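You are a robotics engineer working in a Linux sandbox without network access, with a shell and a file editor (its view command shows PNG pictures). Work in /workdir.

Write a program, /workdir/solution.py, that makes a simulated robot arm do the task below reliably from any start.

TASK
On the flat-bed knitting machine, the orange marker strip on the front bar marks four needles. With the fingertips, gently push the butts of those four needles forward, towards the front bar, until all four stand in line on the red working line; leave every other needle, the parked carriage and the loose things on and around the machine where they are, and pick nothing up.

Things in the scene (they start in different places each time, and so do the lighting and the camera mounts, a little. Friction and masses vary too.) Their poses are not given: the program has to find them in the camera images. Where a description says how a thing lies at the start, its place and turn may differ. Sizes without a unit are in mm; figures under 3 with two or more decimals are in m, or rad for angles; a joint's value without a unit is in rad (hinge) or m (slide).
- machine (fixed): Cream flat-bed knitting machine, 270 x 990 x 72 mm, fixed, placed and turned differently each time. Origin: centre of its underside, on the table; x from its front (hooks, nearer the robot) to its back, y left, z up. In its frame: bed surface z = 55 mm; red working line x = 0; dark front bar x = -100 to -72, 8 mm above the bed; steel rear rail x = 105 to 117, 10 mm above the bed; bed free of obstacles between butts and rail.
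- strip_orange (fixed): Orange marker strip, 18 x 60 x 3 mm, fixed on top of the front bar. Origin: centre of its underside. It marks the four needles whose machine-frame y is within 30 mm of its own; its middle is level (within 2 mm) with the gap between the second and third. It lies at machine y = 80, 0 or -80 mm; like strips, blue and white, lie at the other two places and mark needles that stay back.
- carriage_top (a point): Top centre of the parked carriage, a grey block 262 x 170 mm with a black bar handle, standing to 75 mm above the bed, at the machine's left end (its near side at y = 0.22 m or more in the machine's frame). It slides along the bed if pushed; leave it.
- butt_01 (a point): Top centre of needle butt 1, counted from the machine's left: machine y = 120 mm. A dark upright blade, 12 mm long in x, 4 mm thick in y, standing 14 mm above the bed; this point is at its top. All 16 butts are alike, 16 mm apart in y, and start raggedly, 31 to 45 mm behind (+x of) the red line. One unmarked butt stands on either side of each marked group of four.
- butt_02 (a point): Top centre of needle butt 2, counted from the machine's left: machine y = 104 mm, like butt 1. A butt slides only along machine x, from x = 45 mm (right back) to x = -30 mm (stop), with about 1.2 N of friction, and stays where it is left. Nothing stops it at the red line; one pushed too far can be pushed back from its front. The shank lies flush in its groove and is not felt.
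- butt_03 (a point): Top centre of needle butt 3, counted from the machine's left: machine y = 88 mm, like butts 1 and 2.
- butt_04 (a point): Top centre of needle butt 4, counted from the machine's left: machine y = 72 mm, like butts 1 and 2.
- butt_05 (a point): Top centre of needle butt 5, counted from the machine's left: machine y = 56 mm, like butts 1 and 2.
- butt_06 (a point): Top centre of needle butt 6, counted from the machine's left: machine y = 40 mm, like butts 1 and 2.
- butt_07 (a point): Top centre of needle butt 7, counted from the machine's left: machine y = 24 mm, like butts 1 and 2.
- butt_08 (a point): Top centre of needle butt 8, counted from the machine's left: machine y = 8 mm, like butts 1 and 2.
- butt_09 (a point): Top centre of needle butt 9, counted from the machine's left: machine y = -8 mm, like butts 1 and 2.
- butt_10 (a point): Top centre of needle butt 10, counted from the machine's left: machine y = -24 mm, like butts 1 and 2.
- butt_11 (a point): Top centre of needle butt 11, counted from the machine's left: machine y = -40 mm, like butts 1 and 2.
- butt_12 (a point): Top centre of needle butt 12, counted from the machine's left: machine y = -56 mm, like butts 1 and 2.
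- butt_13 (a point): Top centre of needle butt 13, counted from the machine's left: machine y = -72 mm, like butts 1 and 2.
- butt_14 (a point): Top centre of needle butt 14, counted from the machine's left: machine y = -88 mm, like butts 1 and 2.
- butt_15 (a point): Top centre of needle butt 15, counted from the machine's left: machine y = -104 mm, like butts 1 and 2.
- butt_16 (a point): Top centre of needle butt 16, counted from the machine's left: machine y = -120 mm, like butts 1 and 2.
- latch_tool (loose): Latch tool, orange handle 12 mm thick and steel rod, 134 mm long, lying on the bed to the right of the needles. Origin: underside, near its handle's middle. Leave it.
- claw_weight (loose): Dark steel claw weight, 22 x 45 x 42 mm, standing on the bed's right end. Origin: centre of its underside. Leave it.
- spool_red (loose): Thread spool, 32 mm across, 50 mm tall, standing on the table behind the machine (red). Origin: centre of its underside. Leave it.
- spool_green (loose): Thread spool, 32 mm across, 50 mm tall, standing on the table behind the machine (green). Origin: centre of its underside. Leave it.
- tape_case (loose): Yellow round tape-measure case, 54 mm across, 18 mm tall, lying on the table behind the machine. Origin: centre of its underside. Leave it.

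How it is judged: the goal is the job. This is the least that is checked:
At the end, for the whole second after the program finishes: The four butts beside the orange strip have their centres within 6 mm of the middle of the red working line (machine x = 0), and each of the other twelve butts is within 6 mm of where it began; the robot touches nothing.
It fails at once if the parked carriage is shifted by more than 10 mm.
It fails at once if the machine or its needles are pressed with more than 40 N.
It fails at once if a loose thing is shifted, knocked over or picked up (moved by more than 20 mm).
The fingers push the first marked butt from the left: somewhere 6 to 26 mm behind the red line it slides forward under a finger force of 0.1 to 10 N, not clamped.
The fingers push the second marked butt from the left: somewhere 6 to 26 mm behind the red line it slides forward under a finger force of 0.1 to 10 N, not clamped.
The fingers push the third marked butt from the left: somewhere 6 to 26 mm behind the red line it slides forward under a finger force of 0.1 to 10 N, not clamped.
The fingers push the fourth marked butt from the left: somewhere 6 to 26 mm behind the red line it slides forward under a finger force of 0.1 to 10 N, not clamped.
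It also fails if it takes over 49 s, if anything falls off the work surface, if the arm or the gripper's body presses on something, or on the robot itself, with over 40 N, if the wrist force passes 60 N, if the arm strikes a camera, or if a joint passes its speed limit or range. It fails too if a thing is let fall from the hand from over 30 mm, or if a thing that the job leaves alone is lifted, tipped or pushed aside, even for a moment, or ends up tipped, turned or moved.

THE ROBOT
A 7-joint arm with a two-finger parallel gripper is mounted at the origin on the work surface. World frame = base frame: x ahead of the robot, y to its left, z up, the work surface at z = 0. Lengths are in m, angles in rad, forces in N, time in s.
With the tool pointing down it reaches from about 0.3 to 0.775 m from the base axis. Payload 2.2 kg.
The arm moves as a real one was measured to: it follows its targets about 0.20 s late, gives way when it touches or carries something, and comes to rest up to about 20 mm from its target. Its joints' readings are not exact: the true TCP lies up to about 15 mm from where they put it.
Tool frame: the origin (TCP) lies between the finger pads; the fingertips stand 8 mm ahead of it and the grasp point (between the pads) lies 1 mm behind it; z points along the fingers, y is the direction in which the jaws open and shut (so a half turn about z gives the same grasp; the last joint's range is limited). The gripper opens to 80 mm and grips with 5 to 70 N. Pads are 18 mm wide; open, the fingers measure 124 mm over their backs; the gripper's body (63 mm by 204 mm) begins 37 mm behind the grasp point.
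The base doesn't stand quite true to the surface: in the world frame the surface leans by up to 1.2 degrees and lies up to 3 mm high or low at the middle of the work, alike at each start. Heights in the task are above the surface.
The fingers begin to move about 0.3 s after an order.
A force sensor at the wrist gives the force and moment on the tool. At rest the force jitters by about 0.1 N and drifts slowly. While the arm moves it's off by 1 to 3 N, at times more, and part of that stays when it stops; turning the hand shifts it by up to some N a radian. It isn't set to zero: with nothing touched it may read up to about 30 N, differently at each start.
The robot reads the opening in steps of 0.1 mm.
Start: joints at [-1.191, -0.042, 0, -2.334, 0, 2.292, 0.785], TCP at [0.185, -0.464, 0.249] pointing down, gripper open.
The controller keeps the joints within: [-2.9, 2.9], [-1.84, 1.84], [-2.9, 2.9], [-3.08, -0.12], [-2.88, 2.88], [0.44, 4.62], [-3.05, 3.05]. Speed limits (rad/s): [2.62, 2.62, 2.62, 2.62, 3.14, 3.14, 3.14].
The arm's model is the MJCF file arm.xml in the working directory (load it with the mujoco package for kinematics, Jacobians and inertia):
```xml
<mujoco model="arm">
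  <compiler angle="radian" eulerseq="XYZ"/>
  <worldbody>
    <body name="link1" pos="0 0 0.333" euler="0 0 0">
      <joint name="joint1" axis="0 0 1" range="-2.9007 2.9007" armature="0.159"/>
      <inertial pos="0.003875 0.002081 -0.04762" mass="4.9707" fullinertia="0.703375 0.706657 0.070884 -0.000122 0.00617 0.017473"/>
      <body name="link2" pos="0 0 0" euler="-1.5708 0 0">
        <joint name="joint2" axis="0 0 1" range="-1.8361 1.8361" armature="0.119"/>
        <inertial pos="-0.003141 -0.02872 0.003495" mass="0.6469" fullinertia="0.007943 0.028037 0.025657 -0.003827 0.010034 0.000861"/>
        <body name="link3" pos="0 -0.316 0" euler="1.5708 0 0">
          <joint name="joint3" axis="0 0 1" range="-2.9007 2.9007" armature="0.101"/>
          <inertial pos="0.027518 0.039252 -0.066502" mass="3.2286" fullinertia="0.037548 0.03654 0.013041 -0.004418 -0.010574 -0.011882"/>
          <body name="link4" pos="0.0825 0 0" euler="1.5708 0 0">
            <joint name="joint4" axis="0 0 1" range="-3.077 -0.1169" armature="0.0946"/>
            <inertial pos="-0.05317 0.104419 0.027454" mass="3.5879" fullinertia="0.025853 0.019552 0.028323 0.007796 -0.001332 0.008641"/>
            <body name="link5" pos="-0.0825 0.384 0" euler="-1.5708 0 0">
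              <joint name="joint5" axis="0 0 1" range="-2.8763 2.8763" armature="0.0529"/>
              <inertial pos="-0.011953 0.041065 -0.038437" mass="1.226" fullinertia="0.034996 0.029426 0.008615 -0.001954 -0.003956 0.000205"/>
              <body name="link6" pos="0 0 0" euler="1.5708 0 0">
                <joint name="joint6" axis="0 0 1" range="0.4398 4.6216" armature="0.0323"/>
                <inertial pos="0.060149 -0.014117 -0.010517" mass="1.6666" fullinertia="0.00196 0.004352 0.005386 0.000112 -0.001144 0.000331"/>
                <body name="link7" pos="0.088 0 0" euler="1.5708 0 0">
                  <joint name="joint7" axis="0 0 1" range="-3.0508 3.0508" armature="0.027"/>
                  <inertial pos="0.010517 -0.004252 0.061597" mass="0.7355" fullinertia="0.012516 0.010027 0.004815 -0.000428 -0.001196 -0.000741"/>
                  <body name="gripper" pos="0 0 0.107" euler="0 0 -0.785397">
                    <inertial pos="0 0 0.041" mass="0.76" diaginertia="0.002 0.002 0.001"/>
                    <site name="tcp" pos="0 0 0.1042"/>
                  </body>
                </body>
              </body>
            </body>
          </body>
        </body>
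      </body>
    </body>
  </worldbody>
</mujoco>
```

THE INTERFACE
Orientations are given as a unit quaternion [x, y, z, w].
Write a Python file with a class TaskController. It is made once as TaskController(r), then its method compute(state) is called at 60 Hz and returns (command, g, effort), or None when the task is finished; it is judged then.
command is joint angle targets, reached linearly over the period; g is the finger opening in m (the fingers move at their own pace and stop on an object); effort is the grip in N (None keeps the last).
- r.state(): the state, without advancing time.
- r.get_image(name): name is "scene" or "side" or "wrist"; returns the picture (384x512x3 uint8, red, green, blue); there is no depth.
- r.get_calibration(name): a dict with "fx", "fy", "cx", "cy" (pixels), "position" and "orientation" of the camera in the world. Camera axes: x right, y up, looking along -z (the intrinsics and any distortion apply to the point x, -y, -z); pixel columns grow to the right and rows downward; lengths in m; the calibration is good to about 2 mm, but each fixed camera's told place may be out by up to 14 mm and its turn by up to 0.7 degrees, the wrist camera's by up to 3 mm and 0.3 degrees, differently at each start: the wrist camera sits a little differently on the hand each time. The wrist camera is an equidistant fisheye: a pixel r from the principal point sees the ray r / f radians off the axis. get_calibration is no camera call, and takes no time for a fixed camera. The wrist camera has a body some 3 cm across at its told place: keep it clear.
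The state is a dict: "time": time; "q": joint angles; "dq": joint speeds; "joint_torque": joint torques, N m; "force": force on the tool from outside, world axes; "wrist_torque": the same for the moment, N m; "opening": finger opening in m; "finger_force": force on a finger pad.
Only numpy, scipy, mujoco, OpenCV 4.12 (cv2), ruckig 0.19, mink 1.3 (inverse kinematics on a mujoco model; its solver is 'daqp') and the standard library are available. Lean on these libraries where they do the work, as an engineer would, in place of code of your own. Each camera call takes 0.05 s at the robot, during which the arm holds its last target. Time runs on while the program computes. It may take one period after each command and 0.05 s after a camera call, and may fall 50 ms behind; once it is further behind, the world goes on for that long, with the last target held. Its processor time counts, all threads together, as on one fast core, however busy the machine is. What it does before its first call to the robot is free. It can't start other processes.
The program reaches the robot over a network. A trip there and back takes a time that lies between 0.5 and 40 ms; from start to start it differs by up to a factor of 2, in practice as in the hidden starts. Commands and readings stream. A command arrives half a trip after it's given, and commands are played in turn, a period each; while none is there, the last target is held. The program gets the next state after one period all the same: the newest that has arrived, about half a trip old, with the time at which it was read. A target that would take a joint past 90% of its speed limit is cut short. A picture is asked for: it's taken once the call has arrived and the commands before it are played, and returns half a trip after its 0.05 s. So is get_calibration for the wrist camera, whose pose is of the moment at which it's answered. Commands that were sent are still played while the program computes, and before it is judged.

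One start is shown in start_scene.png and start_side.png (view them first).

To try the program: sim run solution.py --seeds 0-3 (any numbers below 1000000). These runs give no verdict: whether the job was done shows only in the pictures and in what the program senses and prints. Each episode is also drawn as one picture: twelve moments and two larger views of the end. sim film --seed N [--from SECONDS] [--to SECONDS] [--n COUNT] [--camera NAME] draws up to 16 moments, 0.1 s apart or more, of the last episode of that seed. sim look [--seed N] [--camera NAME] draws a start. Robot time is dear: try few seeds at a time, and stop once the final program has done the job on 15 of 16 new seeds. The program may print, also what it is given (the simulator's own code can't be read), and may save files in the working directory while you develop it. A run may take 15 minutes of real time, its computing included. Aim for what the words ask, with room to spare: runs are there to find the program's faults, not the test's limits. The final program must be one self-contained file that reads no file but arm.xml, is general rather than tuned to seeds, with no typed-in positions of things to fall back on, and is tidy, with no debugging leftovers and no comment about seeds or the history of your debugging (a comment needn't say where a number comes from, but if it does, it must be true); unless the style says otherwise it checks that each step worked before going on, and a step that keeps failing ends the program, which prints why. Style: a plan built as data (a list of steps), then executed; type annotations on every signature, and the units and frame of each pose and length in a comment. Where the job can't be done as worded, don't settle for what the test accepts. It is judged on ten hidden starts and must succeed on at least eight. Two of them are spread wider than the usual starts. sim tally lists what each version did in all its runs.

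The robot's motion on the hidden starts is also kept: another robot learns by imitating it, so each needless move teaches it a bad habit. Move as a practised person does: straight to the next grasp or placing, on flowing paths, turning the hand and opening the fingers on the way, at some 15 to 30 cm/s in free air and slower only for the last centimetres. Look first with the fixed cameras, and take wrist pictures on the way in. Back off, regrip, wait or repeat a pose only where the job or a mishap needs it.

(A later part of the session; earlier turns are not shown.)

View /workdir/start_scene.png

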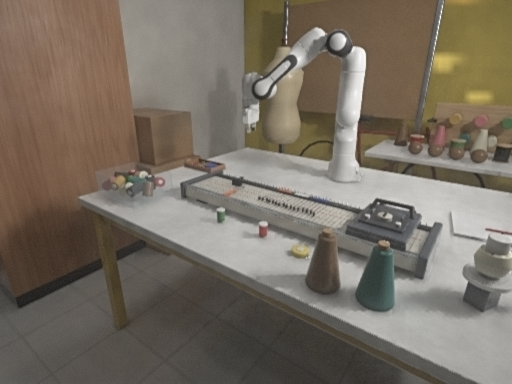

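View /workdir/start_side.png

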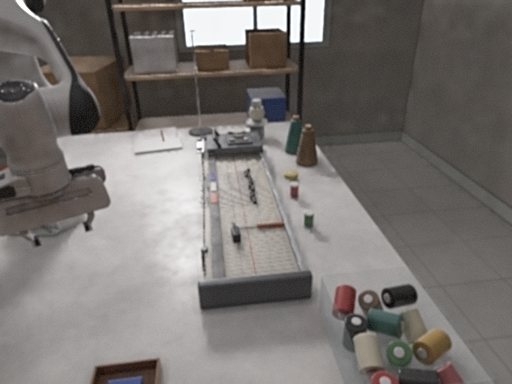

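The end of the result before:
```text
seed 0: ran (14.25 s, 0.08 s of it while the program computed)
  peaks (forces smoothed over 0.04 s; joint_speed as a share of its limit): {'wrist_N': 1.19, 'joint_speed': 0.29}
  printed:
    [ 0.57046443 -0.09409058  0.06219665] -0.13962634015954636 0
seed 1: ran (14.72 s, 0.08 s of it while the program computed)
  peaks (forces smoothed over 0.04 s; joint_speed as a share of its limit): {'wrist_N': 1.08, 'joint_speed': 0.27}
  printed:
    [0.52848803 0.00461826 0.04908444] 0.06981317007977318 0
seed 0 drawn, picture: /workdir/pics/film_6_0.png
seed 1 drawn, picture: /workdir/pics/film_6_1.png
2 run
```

```bash
cd /workdir; cat > a2.py <<'E'
import pickle,glob,numpy as np,cv2,mujoco
np.set_printoptions(precision=4,suppress=True,linewidth=170)
m=mujoco.MjModel.from_xml_path('arm.xml');d=mujoco.MjData(m)
def fk(q): d.qpos[:]=q;mujoco.mj_kinematics(m,d);return d.site_xpos[0].copy()
rows=[]
for f in sorted(glob.glob('data/e*.pkl')):
    log,pics,*_=pickle.load(open(f,'rb'))
    rows+=[np.hstack([p[1] for p in pics[1:4]]),np.hstack([p[1] for p in pics[4:7]])]
    print([(p[0]['time'],p[2]['time']) for p in pics])
for st,c in log[::12]: print('%.2f'%st['time'],fk(c),1e3*(fk(st['q'])-fk(c)).round(4),(1e3*(c-st['q'])).round(1),st['force'].round(1),st['opening'])
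cv2.imwrite('m.png',np.vstack(rows)[...,::-1])
E
python a2.py; python -c "import matplotlib"
```

View /workdir/m.png

```text
[(0.0, 0.2583), (3.2333, 3.2917), (4.8833, 4.9417), (6.4667, 6.525), (8.8333, 8.9), (10.5083, 10.575), (12.8833, 12.9417)]
[(0.0, 0.2667), (3.575, 3.6333), (5.2333, 5.3), (6.8083, 6.8667), (9.2, 9.2667), (10.9583, 11.0167), (13.35, 13.4167)]
0.00 [ 0.1847 -0.4626  0.2451] [-0. -0.  0.] [ 0.  -4.1  0.  -7.3 -0.  12.3  0. ] [  2.2 -13.3  -6.1] 0.08051799999999999
0.47 [ 0.1884 -0.4576  0.2446] [-4.2 -3.8 -0.9] [ 10.7 -12.6   0.  -15.6  -0.   15.4  -2.9] [  2.3 -13.2  -5.9] 0.08051799999999999
0.68 [ 0.2055 -0.4343  0.2423] [-19.6 -22.6  -2.3] [ 55.6 -49.3  -0.  -56.9   0.   28.7 -14.3] [  1.1 -13.7  -6.2] 0.075057
0.88 [ 0.2368 -0.3917  0.2382] [-32.7 -47.3  -4.7] [ 109.4  -97.9   -0.9 -107.5    0.    43.3  -21.9] [  1.4 -14.3  -6.2] 0.055626
1.07 [ 0.2736 -0.3418  0.2334] [-34.4 -57.7  -5.1] [ 140.3 -107.1   -4.8 -113.9    0.    45.9  -20.1] [  1.6 -13.2  -5.9] 0.035686999999999997
1.27 [ 0.3104 -0.2918  0.2286] [-31.8 -55.5  -3.7] [148.7 -81.1  -9.  -86.    0.   43.7 -13.7] [  3.1 -12.2  -5.5] 0.015621
1.48 [ 0.3472 -0.2418  0.2238] [-33.2 -53.   -2.4] [154.7 -43.6  -9.7 -48.2   0.   40.6  -2.4] [  3.3 -11.8  -5.9] 0.000762
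1.68 [ 0.384  -0.1918  0.2189] [-35.9 -52.   -1.5] [156.9  -5.1  -9.7  -9.4   0.   36.6   7.7] [  2.1 -12.   -6.4] 0.000508
1.88 [ 0.4208 -0.1418  0.2141] [-40.4 -50.5   2.1] [152.1  45.3  -9.7  36.9   0.   32.1   9.9] [  3.5 -11.5  -4.8] 0.000508
2.08 [ 0.4575 -0.0918  0.2093] [-47.6 -48.6   3.5] [141.   93.7  -9.7  92.2  -0.   17.6   0.3] [  3.5 -11.4  -6.2] 0.000508
2.27 [ 0.4931 -0.0434  0.2046] [-49.9 -47.6   5. ] [124.1 119.9  -9.7 127.6  -0.    4.5 -20.1] [  4.  -11.1  -5.4] 0.000508
2.48 [ 0.5178 -0.0098  0.2014] [-40.3 -33.4   4.1] [ 81.  105.3  -9.7 120.7  -0.   -6.2 -40.4] [  3.4 -10.9  -6.3] 0.000508
2.67 [0.5279 0.0038 0.2001] [-23.5 -12.2  -0.2] [ 33.6  57.8  -9.7  76.6  -0.  -12.1 -36.9] [  3.8 -10.3  -5.5] 0.000508
2.88 [0.5285 0.0046 0.2   ] [-10.3   0.6  -4.9] [  8.5  15.   -9.7  33.9  -0.  -12.5 -24.1] [  3.2 -10.1  -6.2] 0.000508
3.08 [0.5285 0.0046 0.2   ] [-6.6  1.2 -6.2] [  7.4   3.2  -9.6  22.1  -0.  -12.5 -17.2] [  2.9 -10.9  -6.1] 0.000508
3.27 [0.5285 0.0046 0.2   ] [-6.1  1.2 -5.8] [  7.4   3.   -9.6  20.9  -0.  -12.5 -15.8] [  3.  -10.8  -6.1] 0.000508
3.48 [0.5285 0.0046 0.2   ] [-6.1  1.2 -5.8] [  7.4   3.   -9.6  20.8  -0.  -12.6 -15.5] [  3.  -10.9  -6.1] 0.000508
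3.75 [0.529  0.0047 0.1992] [-6.6  1.1 -5. ] [  7.5   5.7  -9.6  22.   -0.  -11.1 -15.4] [  3.  -10.8  -6.1] 0.000508
3.95 [0.5369 0.0052 0.186 ] [-14.4   0.6   7.8] [  8.4  49.   -9.6  42.2  -0.   12.7 -14.5] [  2.6 -11.   -6. ] 0.000508
4.15 [0.5508 0.0062 0.1626] [-25.1  -0.3  23.4] [  9.9 102.4  -9.6  70.1  -0.1  45.6 -13. ] [  2.8 -11.   -5.2] 0.000508
4.35 [0.5581 0.0067 0.1506] [-21.5  -0.6  14.7] [ 10.7  75.4  -9.6  61.4  -0.1  30.4 -12.2] [  3.1 -10.9  -5.6] 0.000508
4.55 [0.5584 0.0067 0.15  ] [-12.8  -0.5  -3. ] [ 10.7  16.8  -9.6  29.5  -0.1  10.  -12.2] [  3.6 -10.8  -6.4] 0.000508
4.75 [0.5584 0.0067 0.15  ] [-9.  -0.4 -6.1] [ 10.7   1.4  -9.6  15.9  -0.1   8.5 -12.2] [  3.1 -10.6  -6.1] 0.000508
4.95 [0.5584 0.0067 0.15  ] [-7.6 -0.4 -5. ] [ 10.7   1.4  -9.6  13.   -0.1   8.5 -12.2] [  2.9 -11.   -5.9] 0.000508
5.15 [0.5584 0.0067 0.15  ] [-7.5 -0.4 -4.9] [ 10.7   1.4  -9.6  12.8  -0.1   8.5 -12.2] [  2.8 -10.9  -5.9] 0.000508
5.42 [0.5596 0.0073 0.149 ] [-8.7 -1.  -3.9] [ 11.8   6.1  -9.6  17.   -0.1   9.  -11.1] [  2.9 -10.9  -6.1] 0.000508
5.62 [0.5734 0.0143 0.1378] [-21.9  -7.7   7.3] [23.2 60.  -9.6 65.6 -0.1 13.8  0.8] [  2.4 -11.   -5.8] 0.000508
5.83 [0.5912 0.0233 0.1233] [-30.7 -11.6  16.2] [ 28.6  99.   -9.6 102.7  -0.1  14.4  15.2] [  2.4 -11.1  -5.6] 0.000508
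6.03 [0.5952 0.0253 0.12  ] [-19.3  -4.9   5.3] [17.2 49.7 -9.6 59.9 -0.1  9.3 17.6] [  3.3 -10.7  -6.3] 0.000508
6.22 [0.5952 0.0253 0.12  ] [-11.   -1.6  -4.5] [12.1  9.3 -9.6 24.3 -0.1  8.1 16.3] [  3.1 -10.3  -6.3] 0.000508
6.42 [0.5952 0.0253 0.12  ] [-8.5 -1.5 -4.8] [12.1  3.5 -9.6 16.2 -0.1  8.1 16.3] [  3.2 -10.7  -5.9] 0.000508
6.62 [0.5952 0.0253 0.12  ] [-7.8 -1.5 -4.3] [12.1  3.5 -9.6 14.8 -0.1  8.1 16.3] [  3.  -10.5  -6. ] 0.000508
6.90 [0.5952 0.0253 0.12  ] [-7.8 -1.5 -4.3] [12.1  3.5 -9.6 14.7 -0.1  8.1 16.3] [  2.8 -10.8  -6.1] 0.000508
7.10 [0.5905 0.025  0.12  ] [-3.1 -1.2 -4.3] [11.9 -7.5 -9.6 -3.8 -0.1 15.7 16.1] [  2.9 -10.9  -6.2] 0.000508
7.30 [0.5825 0.0244 0.12  ] [ 4.7 -0.6 -4.4] [ 11.5 -26.   -9.6 -34.7  -0.1  28.4  15.7] [  3.  -11.   -6.1] 0.000508
7.50 [0.5745 0.0239 0.12  ] [ 9.3 -0.2 -7.7] [ 11.2 -44.4  -9.6 -55.8  -0.1  35.7  15.3] [  3.  -10.8  -5.7] 0.000508
7.70 [0.5665 0.0233 0.12  ] [ 11.2   0.2 -11.2] [ 10.7 -56.8  -9.6 -64.9  -0.1  34.8  14.9] [  3.1 -11.1  -6.1] 0.000508
7.90 [0.5585 0.0228 0.12  ] [ 11.8   0.4 -11.3] [ 10.3 -58.7  -9.6 -66.8  -0.1  35.3  14.5] [  3.  -10.9  -6. ] 0.000508
8.10 [0.5505 0.0222 0.12  ] [ 11.9   0.6 -10.7] [  9.9 -57.4  -9.5 -66.   -0.1  35.7  14.1] [  2.8 -10.7  -5.9] 0.000508
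8.30 [0.5432 0.0217 0.12  ] [ 11.    0.6 -10.6] [  9.5 -55.3  -9.1 -62.3  -0.1  34.3  13.7] [  2.8 -10.6  -5.8] 0.000508
8.50 [0.5423 0.0216 0.12  ] [  4.4   0.2 -10.4] [  9.5 -40.6  -8.9 -38.1  -0.1  25.2  13.7] [  3.1 -10.8  -6.2] 0.000508
8.70 [0.5423 0.0216 0.12  ] [ 1.6  0.1 -9.6] [  9.5 -32.4  -8.8 -27.2  -0.1  21.9  13.7] [  2.9 -10.8  -6.1] 0.000508
8.90 [0.5423 0.0216 0.12  ] [ 1.2  0.1 -9.4] [  9.5 -31.   -8.8 -25.5  -0.1  21.3  13.7] [  3.1 -10.7  -5.9] 0.000508
9.10 [0.5423 0.0216 0.12  ] [ 1.2  0.1 -9.4] [  9.5 -31.   -8.8 -25.3  -0.1  21.1  13.7] [  2.9 -10.7  -6.1] 0.000508
9.38 [0.5431 0.0212 0.12  ] [ 0.4  0.5 -9.4] [  8.7 -29.2  -8.8 -22.5  -0.1  20.   12.8] [  3.  -11.1  -6. ] 0.000508
9.57 [0.5557 0.0148 0.12  ] [-12.1   6.5  -9.4] [-3.8 -1.6 -8.1 22.9 -0.1  2.   0.4] [  3.  -10.5  -5.9] 0.000508
9.78 [0.5757 0.0046 0.12  ] [-27.1  12.5  -6.1] [-20.6  42.4  -2.4  87.1  -0.1 -27.7 -18.3] [  2.2 -10.7  -5.9] 0.000508
9.97 [ 0.5934 -0.0045  0.12  ] [-28.1  12.7  -0.9] [-21.4  63.1  -0.7 109.5  -0.1 -48.2 -30.4] [  2.6 -10.6  -6. ] 0.000508
10.18 [ 0.5974 -0.0066  0.12  ] [-15.1   4.9  -1.2] [ -7.7  33.9  -0.4  62.7  -0.1 -33.1 -20.7] [  3.3 -10.8  -5.6] 0.000508
10.38 [ 0.5974 -0.0066  0.12  ] [-7.3  1.5 -4.2] [ -2.    9.4  -0.4  30.9  -0.1 -24.1 -15.6] [  3.2 -10.9  -6.1] 0.000508
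10.57 [ 0.5974 -0.0066  0.12  ] [-6.   1.5 -5.2] [ -2.    4.1  -0.4  24.9  -0.1 -22.4 -15.6] [  2.8 -10.7  -6. ] 0.000508
10.78 [ 0.5974 -0.0066  0.12  ] [-5.7  1.5 -4.9] [ -2.    4.1  -0.4  24.   -0.1 -21.5 -15.6] [  2.9 -10.9  -6.1] 0.000508
11.05 [ 0.5974 -0.0066  0.12  ] [-5.7  1.5 -4.9] [ -2.    4.   -0.4  23.8  -0.1 -21.4 -15.6] [  2.9 -10.8  -6. ] 0.000508
11.25 [ 0.5927 -0.0069  0.12  ] [-1.   1.8 -4.9] [ -2.6  -6.9  -0.4   5.2  -0.1 -13.8 -16.2] [  2.9 -10.7  -5.9] 0.000508
11.45 [ 0.5847 -0.0075  0.12  ] [ 6.8  2.4 -5. ] [ -3.8 -25.4  -0.4 -25.7  -0.1  -0.9 -17.2] [  3.2 -10.9  -5.8] 0.000508
11.65 [ 0.5767 -0.008   0.12  ] [10.8  3.  -8.2] [ -4.9 -43.8  -0.4 -48.   -0.1  11.5 -17.9] [  3.  -11.1  -6. ] 0.000508
11.85 [ 0.5687 -0.0086  0.12  ] [ 11.9   3.4 -11.6] [ -5.7 -56.6  -0.4 -61.3  -0.1  23.7 -18.4] [  2.9 -11.   -5.8] 0.000508
12.05 [ 0.5607 -0.0092  0.12  ] [ 12.    3.3 -11.3] [ -5.7 -58.2  -0.4 -66.1  -0.1  33.5 -18.5] [  3.3 -11.   -6.1] 0.000508
12.25 [ 0.5527 -0.0097  0.12  ] [ 12.    3.3 -10.5] [ -5.7 -57.   -0.4 -66.   -0.1  35.6 -18.5] [  3.1 -10.6  -6. ] 0.000508
12.45 [ 0.5454 -0.0102  0.12  ] [ 11.1   3.3 -10.5] [ -5.8 -55.2  -0.4 -62.4  -0.1  34.3 -18.6] [  3.2 -10.9  -5.8] 0.000508
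12.65 [ 0.5446 -0.0103  0.12  ] [  4.6   2.9 -10.4] [ -4.9 -40.6  -0.4 -38.3  -0.1  25.1 -17.7] [  2.9 -10.7  -5.8] 0.000508
12.85 [ 0.5446 -0.0103  0.12  ] [ 1.7  2.8 -9.6] [ -4.8 -32.4  -0.4 -27.3  -0.1  21.8 -17.4] [  3.1 -10.7  -5.9] 0.000508
13.05 [ 0.5446 -0.0103  0.12  ] [ 1.3  2.8 -9.3] [ -4.7 -30.9  -0.4 -25.6  -0.1  21.2 -17.4] [  2.9 -10.9  -6. ] 0.000508
13.25 [ 0.5446 -0.0103  0.12  ] [ 1.3  2.8 -9.4] [ -4.8 -30.9  -0.4 -25.4  -0.1  21.  -17.4] [  3.1 -10.9  -6.1] 0.000508
Traceback (most recent call last):
  File "<string>", line 1, in <module>
    import matplotlib
ModuleNotFoundError: No module named 'matplotlib'
```

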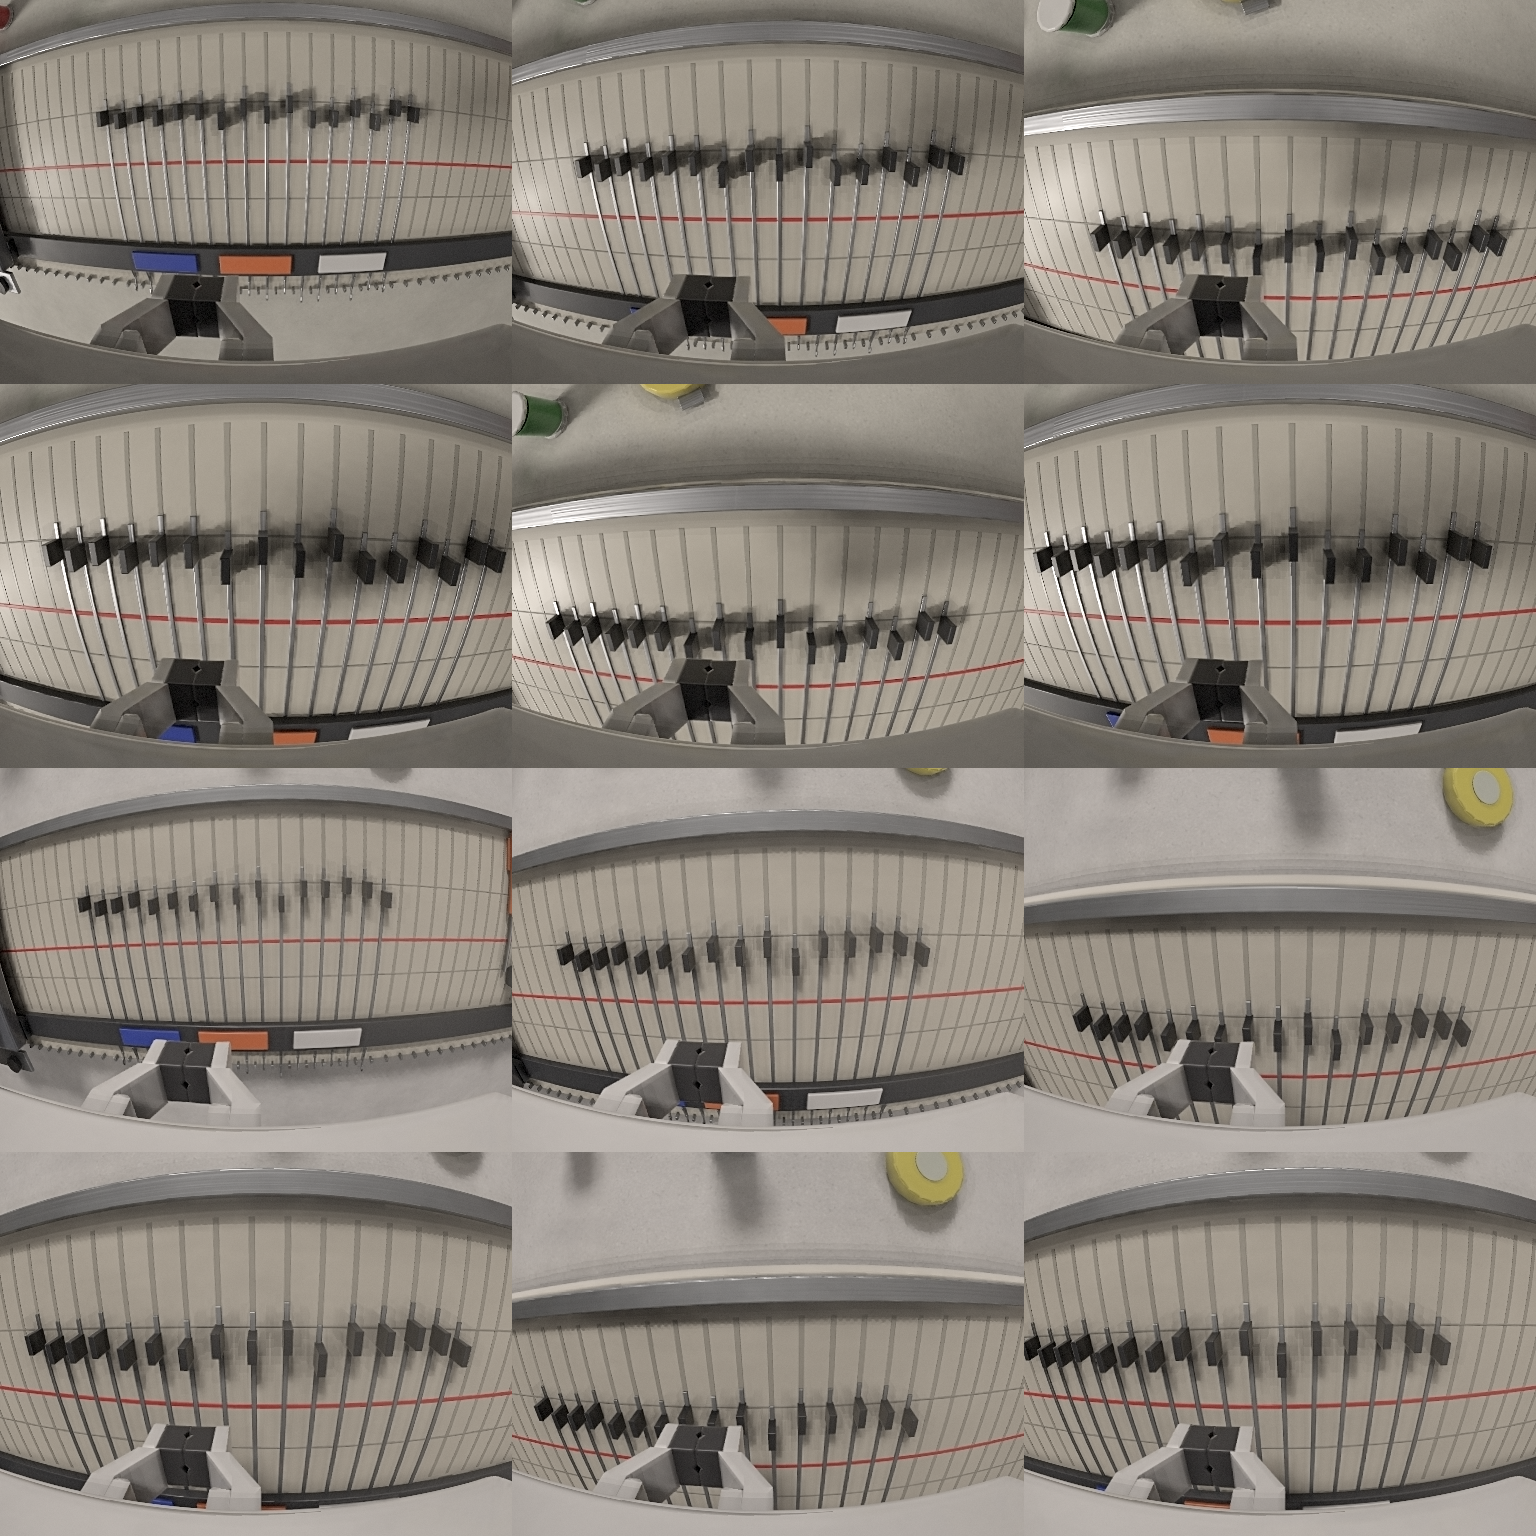

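```bash
cd /workdir; cat > a3.py <<'E'
import pickle,glob,numpy as np,cv2,mujoco
from scipy.signal import savgol_filter as sg
np.set_printoptions(precision=2,suppress=True,linewidth=170)
m=mujoco.MjModel.from_xml_path('arm.xml');d=mujoco.MjData(m)
for f in sorted(glob.glob('data/e*.pkl')):
  log,pics,*_=pickle.load(open(f,'rb'))
  t=np.array([s['time'] for s,c in log]);Q=np.array([s['q'] for s,c in log]);V=np.array([s['dq'] for s,c in log]);C=np.array([c for s,c in log]);T=np.array([s['joint_torque'] for s,c in log])
  print(np.unique(np.diff(t).round(3),return_counts=True))
  for dl in (0,.016,.025,.033,.05,.066):
    Cd=np.array([np.interp(t-dl,t,C[:,j]) for j in range(7)]).T
    A=[];b=[]
    for q,v,c,tau in zip(Q,V,Cd,T):
        d.qpos[:]=q;d.qvel[:]=0;mujoco.mj_forward(m,d);J=np.zeros((6,7));mujoco.mj_jacBody(m,d,J[:3],J[3:],m.body('gripper').id)
        e=c-q
        A.append(np.c_[np.diag(e),-np.diag(v),J[:3].T@J[:3]@e,J[3:].T@J[3:]@e,-J[:3].T@J[:3]@v,-J[3:].T@J[3:]@v,np.eye(7)]);b.append(tau-d.qfrc_bias)
    x,*_=np.linalg.lstsq(np.vstack(A),np.hstack(b),rcond=None);print(dl,x,np.std(np.vstack(A)@x-np.hstack(b)))
for i in range(0,len(t),12):print('%.2f'%t[i],b[i],V[i],(1e3*(C-Q))[i].round())
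E
python a3.py
```

```text
(array([0.02, 0.08, 0.09, 0.28]), array([729,   3,   2,   1]))
0 [  23.95   26.68   29.67   18.07 -359.28   22.05   17.87    5.37    5.18   -0.47    4.49   -4.5     2.44    3.11  171.14    3.16   24.8     1.03    0.21   -1.23    0.05
    0.64   -0.12    0.26   -0.03] 0.2440017084021258
0.016 [  27.95   28.23   31.45   20.1  -284.08   22.81   17.33    5.79    5.7     0.38    5.06   -3.96    2.64    2.93  193.92    4.45   26.46    1.21    0.19   -1.08    0.06
    0.55   -0.11    0.22   -0.03] 0.21530297658945777
0.025 [  30.29   29.03   32.55   21.24 -242.35   23.17   16.9     5.98    5.98    0.88    5.35   -3.56    2.72    2.81  208.68    5.3    27.44    1.31    0.18   -0.99    0.07
    0.49   -0.1     0.2    -0.02] 0.19792352798575877
0.033 [  32.47   29.63   33.69   22.23 -203.02   23.45   16.41    6.14    6.2     1.34    5.6    -3.13    2.78    2.69  223.69    6.18   28.41    1.41    0.18   -0.9     0.08
    0.43   -0.09    0.17   -0.02] 0.18120381775316577
0.05 [  36.89   30.6    36.54   24.13 -120.35   23.91   15.1     6.31    6.62    2.24    6.02   -2.01    2.83    2.39  260.16    8.29   30.43    1.6     0.16   -0.69    0.1
    0.29   -0.08    0.12   -0.02] 0.1441321098148973
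0.066 [ 40.46  31.03  40.05  25.45 -39.34  24.21  13.58   6.25   6.91   2.84   6.22  -0.7    2.78   2.09 300.77  10.54  32.14   1.76   0.15  -0.46   0.13   0.13  -0.06   0.05
  -0.01] 0.10930989410768845
(array([0.02, 0.09, 0.29]), array([755,   5,   1]))
0 [  29.68   25.57   23.32   19.3  -826.42   20.98   16.53    6.53    5.     -0.23    4.54    0.74    2.6     2.11  160.15    5.75   23.      1.5     0.19   -1.11   -0.01
    0.61   -0.12    0.25   -0.01] 0.23270114306334821
0.016 [  33.93   27.03   25.48   21.37 -721.16   21.69   15.81    6.91    5.48    0.73    5.11    0.49    2.74    2.    183.69    6.98   24.96    1.63    0.17   -0.97    0.01
    0.52   -0.11    0.22   -0.01] 0.20516720923385393
0.025 [  36.21   27.78   26.93   22.52 -655.91   22.05   15.32    7.04    5.73    1.29    5.4     0.34    2.79    1.93  199.07    7.75   26.13    1.7     0.16   -0.89    0.02
    0.46   -0.1     0.19   -0.01] 0.18847675756048293
0.033 [  38.19   28.38   28.47   23.51 -589.69   22.35   14.79    7.12    5.95    1.82    5.65    0.19    2.82    1.85  214.76    8.52   27.3     1.77    0.15   -0.81    0.03
    0.4    -0.09    0.17   -0.01] 0.17243798564502688
0.05 [  41.65   29.44   32.47   25.36 -436.53   22.92   13.55    7.06    6.36    2.82    6.07   -0.12    2.83    1.68  252.73   10.27   29.69    1.88    0.14   -0.61    0.06
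    0.26   -0.07    0.11   -0.01] 0.13707212994974627
0.066 [  43.67   30.18   37.39   26.59 -274.3    23.41   12.26    6.7     6.69    3.4     6.28   -0.37    2.76    1.52  294.19   12.     31.62    1.94    0.14   -0.41    0.1
    0.11   -0.06    0.05   -0.01] 0.10448413344867702
0.00 [-0.11 -1.13 -0.01  0.88  0.04  0.27  0.05] [-0.  0.  0.  0.  0.  0.  0.] [ 0. -4.  0. -7. -0. 12.  0.]
0.47 [ 0.22 -1.14  0.2   0.6  -0.02  0.55 -0.07] [-0.    0.    0.   -0.04  0.    0.    0.  ] [ 11. -13.   0. -16.  -0.  15.  -3.]
0.68 [ 2.38 -2.55  1.88  0.15 -0.19  0.86 -0.33] [ 0.11  0.    0.   -0.06  0.    0.   -0.  ] [ 56. -49.  -0. -57.   0.  29. -14.]
0.88 [ 2.84 -3.87  2.36  0.06 -0.13  0.88 -0.45] [ 0.37 -0.12  0.01 -0.23  0.    0.06 -0.04] [ 109.  -98.   -1. -108.    0.   43.  -22.]
1.07 [ 1.72 -3.38  1.23  0.21 -0.01  0.87 -0.43] [ 0.61 -0.26  0.03 -0.36 -0.    0.09 -0.  ] [ 140. -107.   -5. -114.    0.   46.  -20.]
1.27 [ 0.78 -2.53  0.46  0.41 -0.06  0.94 -0.27] [ 0.69 -0.24  0.01 -0.31 -0.    0.09 -0.  ] [149. -81.  -9. -86.   0.  44. -14.]
1.48 [ 0.95 -2.2   0.58  0.51  0.06  0.98 -0.08] [ 0.71 -0.12  0.   -0.19  0.    0.09 -0.  ] [155. -44. -10. -48.   0.  41.  -2.]
1.68 [ 1.   -2.    0.73  0.66  0.17  0.98  0.28] [ 0.72 -0.    0.   -0.06  0.    0.08 -0.  ] [157.  -5. -10.  -9.   0.  37.   8.]
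1.88 [ 0.87 -0.27  0.52  1.42  0.19  0.99  0.29] [ 0.71  0.04 -0.    0.   -0.    0.1   0.01] [152.  45. -10.  37.   0.  32.  10.]
2.08 [ 0.9  -0.25  0.54  2.52  0.24  1.02  0.3 ] [ 0.67  0.21 -0.    0.18  0.    0.06  0.  ] [141.  94. -10.  92.  -0.  18.   0.]
2.27 [ 1.09 -0.51  0.69  2.3   0.01  1.04 -0.12] [ 0.61  0.36 -0.    0.37  0.    0.01 -0.  ] [124. 120. -10. 128.  -0.   4. -20.]
2.48 [ 0.12 -0.95  0.01  1.86 -0.16  0.81 -0.43] [ 0.49  0.42  0.    0.43  0.   -0.   -0.04] [ 81. 105. -10. 121.  -0.  -6. -40.]
2.67 [-0.45 -1.59 -0.76  1.76 -0.04  0.33 -0.36] [ 0.24  0.32  0.    0.32 -0.    0.   -0.08] [ 34.  58. -10.  77.  -0. -12. -37.]
2.88 [-0.   -1.89 -0.68  1.75 -0.22  0.19 -0.38] [ 0.04  0.13  0.    0.12  0.    0.   -0.05] [  9.  15. -10.  34.  -0. -13. -24.]
3.08 [ 0.44 -1.45 -0.32  2.02 -0.14  0.2  -0.46] [-0.    0.01 -0.    0.02 -0.    0.   -0.01] [  7.   3. -10.  22.  -0. -13. -17.]
3.27 [ 0.5  -1.23 -0.21  2.02 -0.12  0.12 -0.38] [-0.  0.  0.  0. -0. -0. -0.] [  7.   3. -10.  21.  -0. -13. -16.]
3.48 [ 0.47 -1.27 -0.45  2.1  -0.14  0.1  -0.36] [ 0. -0.  0.  0.  0. -0. -0.] [  7.   3. -10.  21.  -0. -13. -16.]
3.75 [ 0.5  -1.19 -0.32  2.07 -0.31  0.17 -0.45] [-0.  0. -0.  0. -0. -0.  0.] [  7.   6. -10.  22.  -0. -11. -15.]
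3.95 [ 0.6  -0.1  -0.24  1.89 -0.23  0.33 -0.34] [-0.    0.03  0.    0.02 -0.   -0.   -0.  ] [  8.  49. -10.  42.  -0.  13. -15.]
4.15 [ 0.68  1.01 -0.2   1.59 -0.2   1.   -0.28] [-0.    0.25  0.    0.12 -0.    0.11 -0.  ] [ 10. 102. -10.  70.  -0.  46. -13.]
4.35 [ 0.85 -1.21  0.03  1.99 -0.21  0.89 -0.31] [ 0.    0.38  0.    0.19 -0.    0.17 -0.  ] [ 11.  75. -10.  61.  -0.  30. -12.]
4.55 [ 0.92 -3.09  0.04  2.39 -0.15  1.1  -0.34] [ 0.    0.18  0.    0.12 -0.    0.04  0.  ] [ 11.  17. -10.  30.  -0.  10. -12.]
4.75 [ 0.95 -1.6   0.1   1.95 -0.27  0.85 -0.39] [ 0.    0.   -0.    0.02  0.   -0.    0.  ] [ 11.   1. -10.  16.  -0.   8. -12.]
4.95 [ 0.9  -1.39  0.18  1.89 -0.22  0.77 -0.38] [0.   0.   0.   0.01 0.   0.   0.  ] [ 11.   1. -10.  13.  -0.   9. -12.]
5.15 [ 0.95 -1.55  0.03  1.95 -0.27  0.81 -0.36] [-0. -0. -0.  0. -0. -0.  0.] [ 11.   1. -10.  13.  -0.   9. -12.]
5.42 [ 0.91 -1.49  0.07  2.   -0.24  0.86 -0.34] [ 0.  0.  0. -0.  0.  0.  0.] [ 12.   6. -10.  17.  -0.   9. -11.]
5.62 [ 1.61 -0.03  0.48  2.1  -0.29  0.81 -0.21] [ 0.01  0.04 -0.    0.05  0.   -0.   -0.  ] [ 23.  60. -10.  66.  -0.  14.   1.]
5.83 [ 1.51  0.46  0.6   1.91 -0.06  1.    0.21] [ 0.07  0.28 -0.    0.26 -0.    0.03 -0.  ] [ 29.  99. -10. 103.  -0.  14.  15.]
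6.03 [ 0.72 -1.89 -0.27  1.8   0.13  0.98  0.29] [ 0.06  0.31  0.    0.27 -0.    0.02  0.01] [ 17.  50. -10.  60.  -0.   9.  18.]
6.22 [ 0.79 -2.46 -0.11  2.13  0.01  0.93  0.35] [-0.    0.09  0.    0.09 -0.    0.   -0.  ] [ 12.   9. -10.  24.  -0.   8.  16.]
6.42 [ 0.79 -1.36 -0.17  1.84  0.02  0.72  0.38] [-0.    0.    0.    0.02  0.   -0.   -0.  ] [ 12.   4. -10.  16.  -0.   8.  16.]
6.62 [ 0.86 -1.36 -0.1   1.92  0.07  0.9   0.38] [ 0. -0. -0.  0.  0.  0.  0.] [ 12.   4. -10.  15.  -0.   8.  16.]
6.90 [ 0.99 -1.39 -0.11  1.87  0.09  0.81  0.26] [ 0.  0. -0.  0.  0.  0.  0.] [ 12.   3. -10.  15.  -0.   8.  16.]
7.10 [ 0.86 -1.47 -0.13  1.49  0.11  0.79  0.34] [ 0. -0. -0.  0.  0.  0.  0.] [ 12.  -8. -10.  -4.  -0.  16.  16.]
7.30 [ 0.71 -1.67 -0.17 -0.07  0.18  0.92  0.35] [-0.   -0.    0.   -0.01 -0.    0.    0.  ] [ 12. -26. -10. -35.  -0.  28.  16.]
7.50 [ 0.77 -3.41 -0.21  0.12  0.11  0.96  0.3 ] [-0.   -0.   -0.   -0.08 -0.    0.06  0.  ] [ 11. -44. -10. -56.  -0.  36.  15.]
7.70 [ 0.6  -3.73 -0.28  0.4   0.08  1.16  0.41] [-0.   -0.06 -0.   -0.13 -0.    0.06 -0.  ] [ 11. -57. -10. -65.  -0.  35.  15.]
7.90 [ 0.59 -3.35 -0.43  0.29  0.13  1.    0.3 ] [ 0.   -0.09 -0.   -0.15 -0.    0.05  0.  ] [ 10. -59. -10. -67.  -0.  35.  15.]
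8.10 [ 0.4  -3.16 -0.39  0.23  0.1   0.94  0.25] [ 0.   -0.09 -0.   -0.15 -0.    0.06  0.  ] [ 10. -57.  -9. -66.  -0.  36.  14.]
8.30 [ 0.53 -3.26 -0.27  0.26  0.01  0.92  0.3 ] [-0.   -0.09 -0.   -0.15  0.    0.06  0.  ] [ 10. -55.  -9. -62.  -0.  34.  14.]
8.50 [ 0.44 -3.06 -0.38  0.63  0.12  0.91  0.31] [-0.   -0.07  0.   -0.1  -0.    0.04 -0.  ] [  9. -41.  -9. -38.  -0.  25.  14.]
8.70 [ 0.4  -3.01 -0.31  0.38  0.11  1.11  0.3 ] [-0.   -0.02  0.   -0.02  0.    0.01 -0.  ] [  9. -32.  -9. -27.  -0.  22.  14.]
8.90 [ 0.44 -3.24 -0.41  0.26  0.13  0.91  0.19] [-0. -0.  0. -0. -0.  0.  0.] [  9. -31.  -9. -26.  -0.  21.  14.]
9.10 [ 0.35 -3.17 -0.36  0.24  0.02  0.86  0.3 ] [ 0.  0.  0. -0. -0. -0. -0.] [  9. -31.  -9. -25.  -0.  21.  14.]
9.38 [ 0.41 -3.04 -0.31  0.26  0.09  1.09  0.35] [-0. -0. -0. -0. -0.  0. -0.] [  9. -29.  -9. -22.  -0.  20.  13.]
9.57 [-0.23 -2.93 -0.65  1.54  0.08  1.03  0.16] [ 0.    0.   -0.01 -0.   -0.    0.    0.  ] [-4. -2. -8. 23. -0.  2.  0.]
9.78 [-1.15 -0.69 -0.82  2.54  0.01  0.23 -0.12] [-0.04  0.03 -0.02  0.14  0.   -0.    0.  ] [-21.  42.  -2.  87.  -0. -28. -18.]
9.97 [-0.66 -0.33 -0.56  2.03 -0.14 -0.24 -0.33] [-0.09  0.17 -0.    0.31  0.   -0.1  -0.06] [-21.  63.  -1. 109.  -0. -48. -30.]
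10.18 [ 0.21 -1.13  0.23  1.33 -0.24 -0.22 -0.27] [-0.07  0.18 -0.    0.26  0.   -0.08 -0.05] [ -8.  34.  -0.  63.  -0. -33. -21.]
10.38 [ 0.01 -1.56  0.05  1.81 -0.16 -0.17 -0.42] [ 0.    0.06  0.    0.07  0.   -0.02 -0.  ] [ -2.   9.  -0.  31.  -0. -24. -16.]
10.57 [-0.04 -1.32  0.09  1.95 -0.26 -0.2  -0.42] [-0.    0.   -0.    0.01 -0.   -0.01 -0.  ] [ -2.   4.  -0.  25.  -0. -22. -16.]
10.78 [ 0.06 -1.26  0.11  1.96 -0.2  -0.21 -0.35] [ 0. -0. -0.  0.  0. -0.  0.] [ -2.   4.  -0.  24.  -0. -22. -16.]
11.05 [ 0.02 -1.23  0.15  1.98 -0.23 -0.17 -0.38] [-0. -0.  0.  0.  0.  0.  0.] [ -2.   4.  -0.  24.  -0. -21. -16.]
11.25 [-0.03 -1.25  0.08  1.57 -0.19 -0.28 -0.39] [ 0. -0. -0. -0. -0. -0. -0.] [ -3.  -7.  -0.   5.  -0. -14. -16.]
11.45 [-0.19 -1.65 -0.14 -0.01 -0.18 -0.11 -0.32] [-0.    0.   -0.   -0.01  0.   -0.   -0.  ] [ -4. -25.  -0. -26.  -0.  -1. -17.]
11.65 [-0.38 -3.3  -0.25  0.17 -0.15  0.45 -0.3 ] [-0.   -0.   -0.   -0.06  0.   -0.   -0.  ] [ -5. -44.  -0. -48.  -0.  12. -18.]
11.85 [-0.5  -3.76 -0.32  0.37 -0.08  0.9  -0.38] [-0.   -0.06 -0.   -0.11  0.   -0.   -0.  ] [ -6. -57.  -0. -61.  -0.  24. -18.]
12.05 [-0.42 -3.33 -0.27  0.22 -0.2   1.04 -0.31] [-0.01 -0.1  -0.   -0.14 -0.    0.03 -0.01] [ -6. -58.  -0. -66.  -0.  34. -18.]
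12.25 [-0.42 -3.2  -0.23  0.21 -0.22  0.96 -0.4 ] [-0.   -0.09 -0.   -0.15 -0.    0.06 -0.01] [ -6. -57.  -0. -66.  -0.  36. -19.]
12.45 [-0.5  -3.25 -0.27  0.27 -0.18  0.96 -0.46] [-0.   -0.09  0.   -0.15  0.    0.06 -0.01] [ -6. -55.  -0. -62.  -0.  34. -19.]
12.65 [-0.51 -3.08 -0.28  0.62 -0.13  1.01 -0.28] [-0.   -0.07  0.   -0.1   0.    0.03 -0.  ] [ -5. -41.  -0. -38.  -0.  25. -18.]
12.85 [-0.45 -2.93 -0.31  0.4  -0.14  1.04 -0.36] [ 0.   -0.02  0.   -0.02 -0.    0.   -0.  ] [ -5. -32.  -0. -27.  -0.  22. -17.]
13.05 [-0.6  -3.19 -0.2   0.28 -0.23  0.9  -0.25] [-0.  0. -0. -0. -0.  0.  0.] [ -5. -31.  -0. -26.  -0.  21. -17.]
13.25 [-0.48 -3.15 -0.31  0.25 -0.21  1.03 -0.33] [ 0.  0. -0. -0. -0. -0. -0.] [ -5. -31.  -0. -25.  -0.  21. -17.]
```

```bash
cd /workdir; cat > a3.py <<'E'
import pickle,glob,numpy as np,cv2,mujoco
from scipy.signal import lfilter
np.set_printoptions(precision=2,suppress=True,linewidth=220)
m=mujoco.MjModel.from_xml_path('arm.xml');d=mujoco.MjData(m)
for f in sorted(glob.glob('data/e*.pkl')):
  log,pics,*_=pickle.load(open(f,'rb'));log=log[2:]
  t=np.array([s['time'] for s,c in log]);Q=np.array([s['q'] for s,c in log]);V=np.array([s['dq'] for s,c in log]);C=np.array([c for s,c in log]);T=np.array([s['joint_torque'] for s,c in log])
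  res=[]
  for dl,lp in ((.083,0),(.1,0),(.116,0),(.133,0),(.066,.03),(.08,.03),(.05,.05),(.03,.07)):
   for site in (0,1):
    tt=np.arange(t[0],t[-1],.001)
    Cd=np.array([np.interp(tt-dl,t,C[:,j]) for j in range(7)]).T
    if lp: a=.001/lp;Cd=Cd[0]+lfilter([a],[1,a-1],Cd-Cd[0],axis=0)
    Cd=np.array([np.interp(t,tt,Cd[:,j]) for j in range(7)]).T
    A=[];b=[]
    for q,v,c,tau in zip(Q,V,Cd,T):
        d.qpos[:]=q;d.qvel[:]=v;mujoco.mj_forward(m,d);J=np.zeros((6,7))
        if site: mujoco.mj_jacSite(m,d,J[:3],J[3:],0)
        else: mujoco.mj_jacBody(m,d,J[:3],J[3:],m.body('gripper').id)
        e=c-q
        A.append(np.c_[np.diag(e),-np.diag(v),J[:3].T@J[:3]@e,J[3:].T@J[3:]@e,-J[:3].T@J[:3]@v,-J[3:].T@J[3:]@v,np.eye(7)]);b.append(tau-d.qfrc_bias)
    x,*_=np.linalg.lstsq(np.vstack(A),np.hstack(b),rcond=None);print(dl,lp,site,x,np.std(np.vstack(A)@x-np.hstack(b)).round(4))
  # friction
  from scipy.signal import savgol_filter as sg
  Acc=sg(V,9,2,deriv=1,delta=1/60,axis=0);F=[]
  for q,v,a,tau in zip(Q,V,Acc,T):
    d.qpos[:]=q;d.qvel[:]=v;d.qacc[:]=a;mujoco.mj_inverse(m,d);F.append(tau-d.qfrc_inverse)
  F=np.array(F)
  for j in range(7):
    print(j,[(round(F[k,j].mean(),2),round(F[k,j].std(),2)) if k.sum()>3 else None for k in [(V[:,j]>a)&(V[:,j]<b) for a,b in((-1,-.15),(-.15,-.04),(-.04,-.008),(.008,.04),(.04,.15),(.15,1))]].__repr__().replace('np.float64',''))
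E
python a3.py
```

```text
0.083 0 0 [ 42.55  29.74  48.92  25.04 256.66  24.59  11.85   5.75   7.06  -2.53   5.72   0.68   2.53   1.72 367.58  12.95  36.56   1.82   0.15  -0.13   0.2   -0.09  -0.02  -0.03  -0.01] 0.0891
0.083 0 1 [   54.72    42.77    49.32    22.67 -1431.14    32.71    16.63     7.18     8.36   -10.11     5.71     1.98     3.6      2.34   304.2      6.7     29.79     1.06     0.16    -0.22     0.27    -0.06    -0.17    -0.1
    -0.01] 0.1152
0.1 0 0 [ 42.26  29.29  55.51  24.33 375.74  24.86  10.16   4.97   7.23  -3.66   5.32   2.22   2.28   1.45 419.84  15.21  36.31   1.8    0.16   0.13   0.25  -0.29  -0.    -0.1   -0.  ] 0.1036
0.1 0 1 [   55.45    44.32    54.4     22.32 -1121.08    33.84    16.       6.29     8.49   -12.09     5.47     2.29     3.25     2.06   340.56     7.68    29.07     1.01     0.17    -0.01     0.32    -0.22    -0.14    -0.17
    -0.01] 0.1327
0.116 0 0 [ 39.75  28.95  62.57  22.68 495.25  25.23   9.01   4.01   7.36  -5.97   4.67   3.35   1.96   1.26 464.71  16.7   34.18   1.65   0.18   0.35   0.3   -0.45   0.02  -0.16  -0.  ] 0.1403
0.116 0 1 [  53.66   45.63   59.68   21.1  -802.37   34.88   15.76    5.17    8.48  -14.92    4.99    2.24    2.78    1.83  370.24    8.08   26.94    0.89    0.19    0.16    0.37   -0.35   -0.11   -0.22   -0.01] 0.1667
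0.133 0 0 [ 35.03  28.93  70.13  20.09 626.34  25.79   8.47   2.89   7.43  -9.78   3.79   4.     1.54   1.12 501.22  17.37  29.64   1.38   0.21   0.52   0.37  -0.58   0.03  -0.2    0.  ] 0.1892
0.133 0 1 [  49.45   46.81   65.17   19.04 -452.51   35.86   15.97    3.85    8.29  -18.87    4.26    1.73    2.16    1.59  392.98    7.88   23.05    0.7     0.22    0.28    0.42   -0.43   -0.08   -0.25   -0.  ] 0.2113
0.066 0.03 0 [ 42.61  29.91  51.83  24.75 316.67  24.81  10.99   5.23   7.15  -2.97   5.43   1.54   2.35   1.53 395.44  14.18  35.45   1.78   0.16   0.02   0.22  -0.2   -0.01  -0.07  -0.01] 0.0927
0.066 0.03 1 [   55.35    43.96    51.56    22.59 -1281.78    33.39    16.31     6.57     8.39   -11.05     5.52     2.23     3.34     2.14   324.15     7.27    28.65     1.02     0.16    -0.1      0.29    -0.15    -0.15    -0.14
    -0.01] 0.1213
0.08 0.03 0 [ 41.62  29.52  57.4   23.74 417.17  25.04   9.73   4.5    7.26  -4.28   4.98   2.71   2.1    1.33 436.66  15.82  34.33   1.71   0.17   0.22   0.26  -0.35   0.01  -0.13  -0.  ] 0.1153
0.08 0.03 1 [   55.11    45.12    55.78    21.91 -1016.9     34.27    15.9      5.73     8.42   -12.99     5.21     2.38     2.98     1.92   352.21     7.91    27.36     0.95     0.18     0.06     0.33    -0.27    -0.13    -0.19
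    -0.01] 0.1437
0.05 0.05 0 [ 42.46  30.66  50.58  24.73 307.61  24.93  11.23   5.04   7.14  -2.76   5.26   1.46   2.25   1.48 390.7   13.94  33.33   1.7    0.15  -0.     0.21  -0.18  -0.01  -0.06  -0.01] 0.0919
0.05 0.05 1 [   55.12    44.46    50.53    22.59 -1311.42    33.42    16.45     6.31     8.29   -10.83     5.37     2.24     3.19     2.06   321.38     7.17    27.02     0.98     0.16    -0.11     0.29    -0.14    -0.16    -0.13
    -0.01] 0.1197
0.03 0.07 0 [ 41.95  31.94  46.95  24.95 259.69  25.05  12.19   4.99   7.08  -2.17   5.17   0.8    2.21   1.49 366.12  12.8   30.55   1.6    0.15  -0.12   0.19  -0.08  -0.02  -0.03  -0.01] 0.0891
0.03 0.07 1 [   54.08    44.71    47.61    22.73 -1440.22    33.11    16.9      6.21     8.13    -9.92     5.25     2.04     3.12     2.05   304.66     6.63    25.02     0.94     0.16    -0.2      0.26    -0.07    -0.17    -0.1
    -0.01] 0.114
0 [None, ((-0.59), (0.05)), ((-0.53), (0.1)), ((1.0), (0.17)), ((1.02), (0.17)), ((1.04), (0.11))]
1 [None, ((-3.42), (0.24)), ((-3.39), (0.27)), ((-1.14), (0.1)), ((-1.15), (0.11)), ((-1.11), (0.09))]
2 [None, None, ((-0.5), (0.05)), ((0.84), (0.06)), None, None]
3 [((0.38), (0.08)), ((0.43), (0.08)), ((0.45), (0.16)), ((2.06), (0.08)), ((2.06), (0.07)), ((2.09), (0.09))]
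4 [None, None, None, None, None, None]
5 [None, ((-0.19), (0.06)), ((-0.21), (0.1)), ((1.0), (0.05)), ((0.98), (0.05)), None]
6 [None, ((-0.36), (0.05)), ((-0.38), (0.07)), ((0.34), (0.03)), ((0.34), (0.04)), None]
0.083 0 0 [ 43.5   29.78  46.91  26.99 119.47  23.65  10.23   5.88   7.04  -3.64   6.2   -0.67   2.46   1.31 357.79  14.53  35.19   2.     0.15  -0.12   0.17  -0.09  -0.02  -0.04  -0.01] 0.089
0.083 0 1 [   55.73    42.17    42.83    26.27 -1544.39    30.71    13.28     7.31     8.3    -12.14     6.4     -1.12     3.88     1.79   282.09    10.84    26.86     1.52     0.11    -0.19     0.19    -0.09    -0.14    -0.13
    -0.01] 0.1172
0.1 0 0 [ 41.16  30.35  54.77  26.22 310.78  24.21   9.07   4.87   7.34  -4.99   5.82  -0.77   2.21   1.23 405.87  15.96  34.59   1.88   0.17   0.1    0.23  -0.25  -0.    -0.1   -0.01] 0.1049
0.1 0 1 [   54.56    44.51    48.6     26.23 -1291.66    31.97    12.86     6.21     8.55   -14.19     6.2     -0.72     3.61     1.73   312.4     11.4     25.76     1.37     0.13    -0.02     0.24    -0.22    -0.12    -0.19
    -0.01] 0.1357
0.116 0 0 [ 37.41  31.07  62.34  24.55 471.17  24.8    8.35   3.83   7.57  -7.37   5.21  -0.66   1.9    1.19 444.86  16.82  32.04   1.67   0.2    0.27   0.29  -0.38   0.01  -0.15  -0.01] 0.1393
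0.116 0 1 [   51.73    46.56    53.94    25.36 -1061.37    33.04    12.76     5.03     8.63   -16.88     5.76    -0.18     3.22     1.66   335.1     11.51    23.29     1.17     0.15     0.11     0.29    -0.31    -0.1     -0.23
    -0.  ] 0.1676
0.133 0 0 [ 32.53  31.96  69.55  22.05 607.55  25.42   8.02   2.77   7.69 -10.86   4.37  -0.35   1.5    1.15 474.79  17.14  27.19   1.39   0.23   0.4    0.35  -0.47   0.02  -0.18  -0.  ] 0.184
0.133 0 1 [  47.59   48.31   58.8    23.69 -835.22   33.92   12.93    3.77    8.47  -20.31    5.06    0.53    2.68    1.55  350.59   11.24   19.27    0.93    0.18    0.19    0.34   -0.36   -0.08   -0.25   -0.  ] 0.2084
0.066 0.03 0 [ 42.46  30.46  50.69  26.69 217.32  24.02   9.63   5.23   7.2   -4.09   5.92  -0.62   2.27   1.21 383.91  15.32  33.97   1.9    0.16   0.     0.2   -0.18  -0.01  -0.07  -0.01] 0.0939
0.066 0.03 1 [   55.34    43.76    45.64    26.36 -1417.33    31.46    13.06     6.58     8.4    -13.02     6.23    -0.87     3.66     1.7    299.23    11.17    25.62     1.41     0.12    -0.09     0.22    -0.16    -0.13    -0.16
    -0.01] 0.1242
0.08 0.03 0 [ 39.99  30.95  57.1   25.63 369.03  24.47   8.8    4.37   7.41  -5.53   5.49  -0.61   2.03   1.15 421.06  16.33  32.55   1.76   0.18   0.17   0.25  -0.3    0.    -0.12  -0.01] 0.116
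0.08 0.03 1 [   53.76    45.58    50.24    25.95 -1209.23    32.41    12.81     5.62     8.52   -14.95     5.95    -0.48     3.37     1.63   321.89    11.49    24.04     1.26     0.14     0.04     0.26    -0.25    -0.11    -0.21
    -0.01] 0.1462
0.05 0.05 0 [ 42.57  31.12  49.52  26.71 197.66  24.09   9.81   5.06   7.18  -3.7    5.76  -0.4    2.17   1.13 379.79  15.16  31.97   1.82   0.15  -0.01   0.19  -0.16  -0.01  -0.07  -0.01] 0.0928
0.05 0.05 1 [   55.36    44.19    44.75    26.37 -1438.28    31.45    13.17     6.35     8.29   -12.67     6.07    -0.79     3.5      1.6    297.19    11.1     24.19     1.36     0.12    -0.09     0.21    -0.15    -0.13    -0.16
    -0.01] 0.1226
0.03 0.07 0 [ 43.19  31.96  45.43  27.02 106.8   24.03  10.51   5.12   7.07  -2.88   5.67  -0.07   2.12   1.05 356.86  14.38  29.4    1.75   0.15  -0.1    0.16  -0.08  -0.02  -0.04  -0.01] 0.0889
0.03 0.07 1 [   55.41    44.1     41.69    26.42 -1545.62    31.04    13.52     6.35     8.08   -11.58     5.92    -0.8      3.38     1.49   283.06    10.74    22.52     1.33     0.11    -0.16     0.19    -0.09    -0.14    -0.13
    -0.01] 0.116
0 [None, ((-0.5), (0.06)), ((-0.45), (0.11)), ((1.07), (0.19)), ((1.08), (0.19)), ((1.04), (0.11))]
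1 [((-2.86), (0.09)), ((-3.22), (0.18)), ((-3.21), (0.23)), ((-1.03), (0.09)), ((-1.0), (0.09)), ((-0.98), (0.08))]
2 [None, None, ((-0.42), (0.06)), ((0.8), (0.06)), None, None]
3 [((0.37), (0.12)), ((0.32), (0.1)), ((0.38), (0.17)), ((1.98), (0.08)), ((1.99), (0.1)), ((2.03), (0.1))]
4 [None, None, None, None, None, None]
5 [None, ((-0.21), (0.05)), ((-0.18), (0.14)), ((0.99), (0.05)), ((0.98), (0.06)), ((0.98), (0.06))]
6 [None, ((-0.37), (0.05)), ((-0.38), (0.06)), ((0.32), (0.05)), None, None]
```

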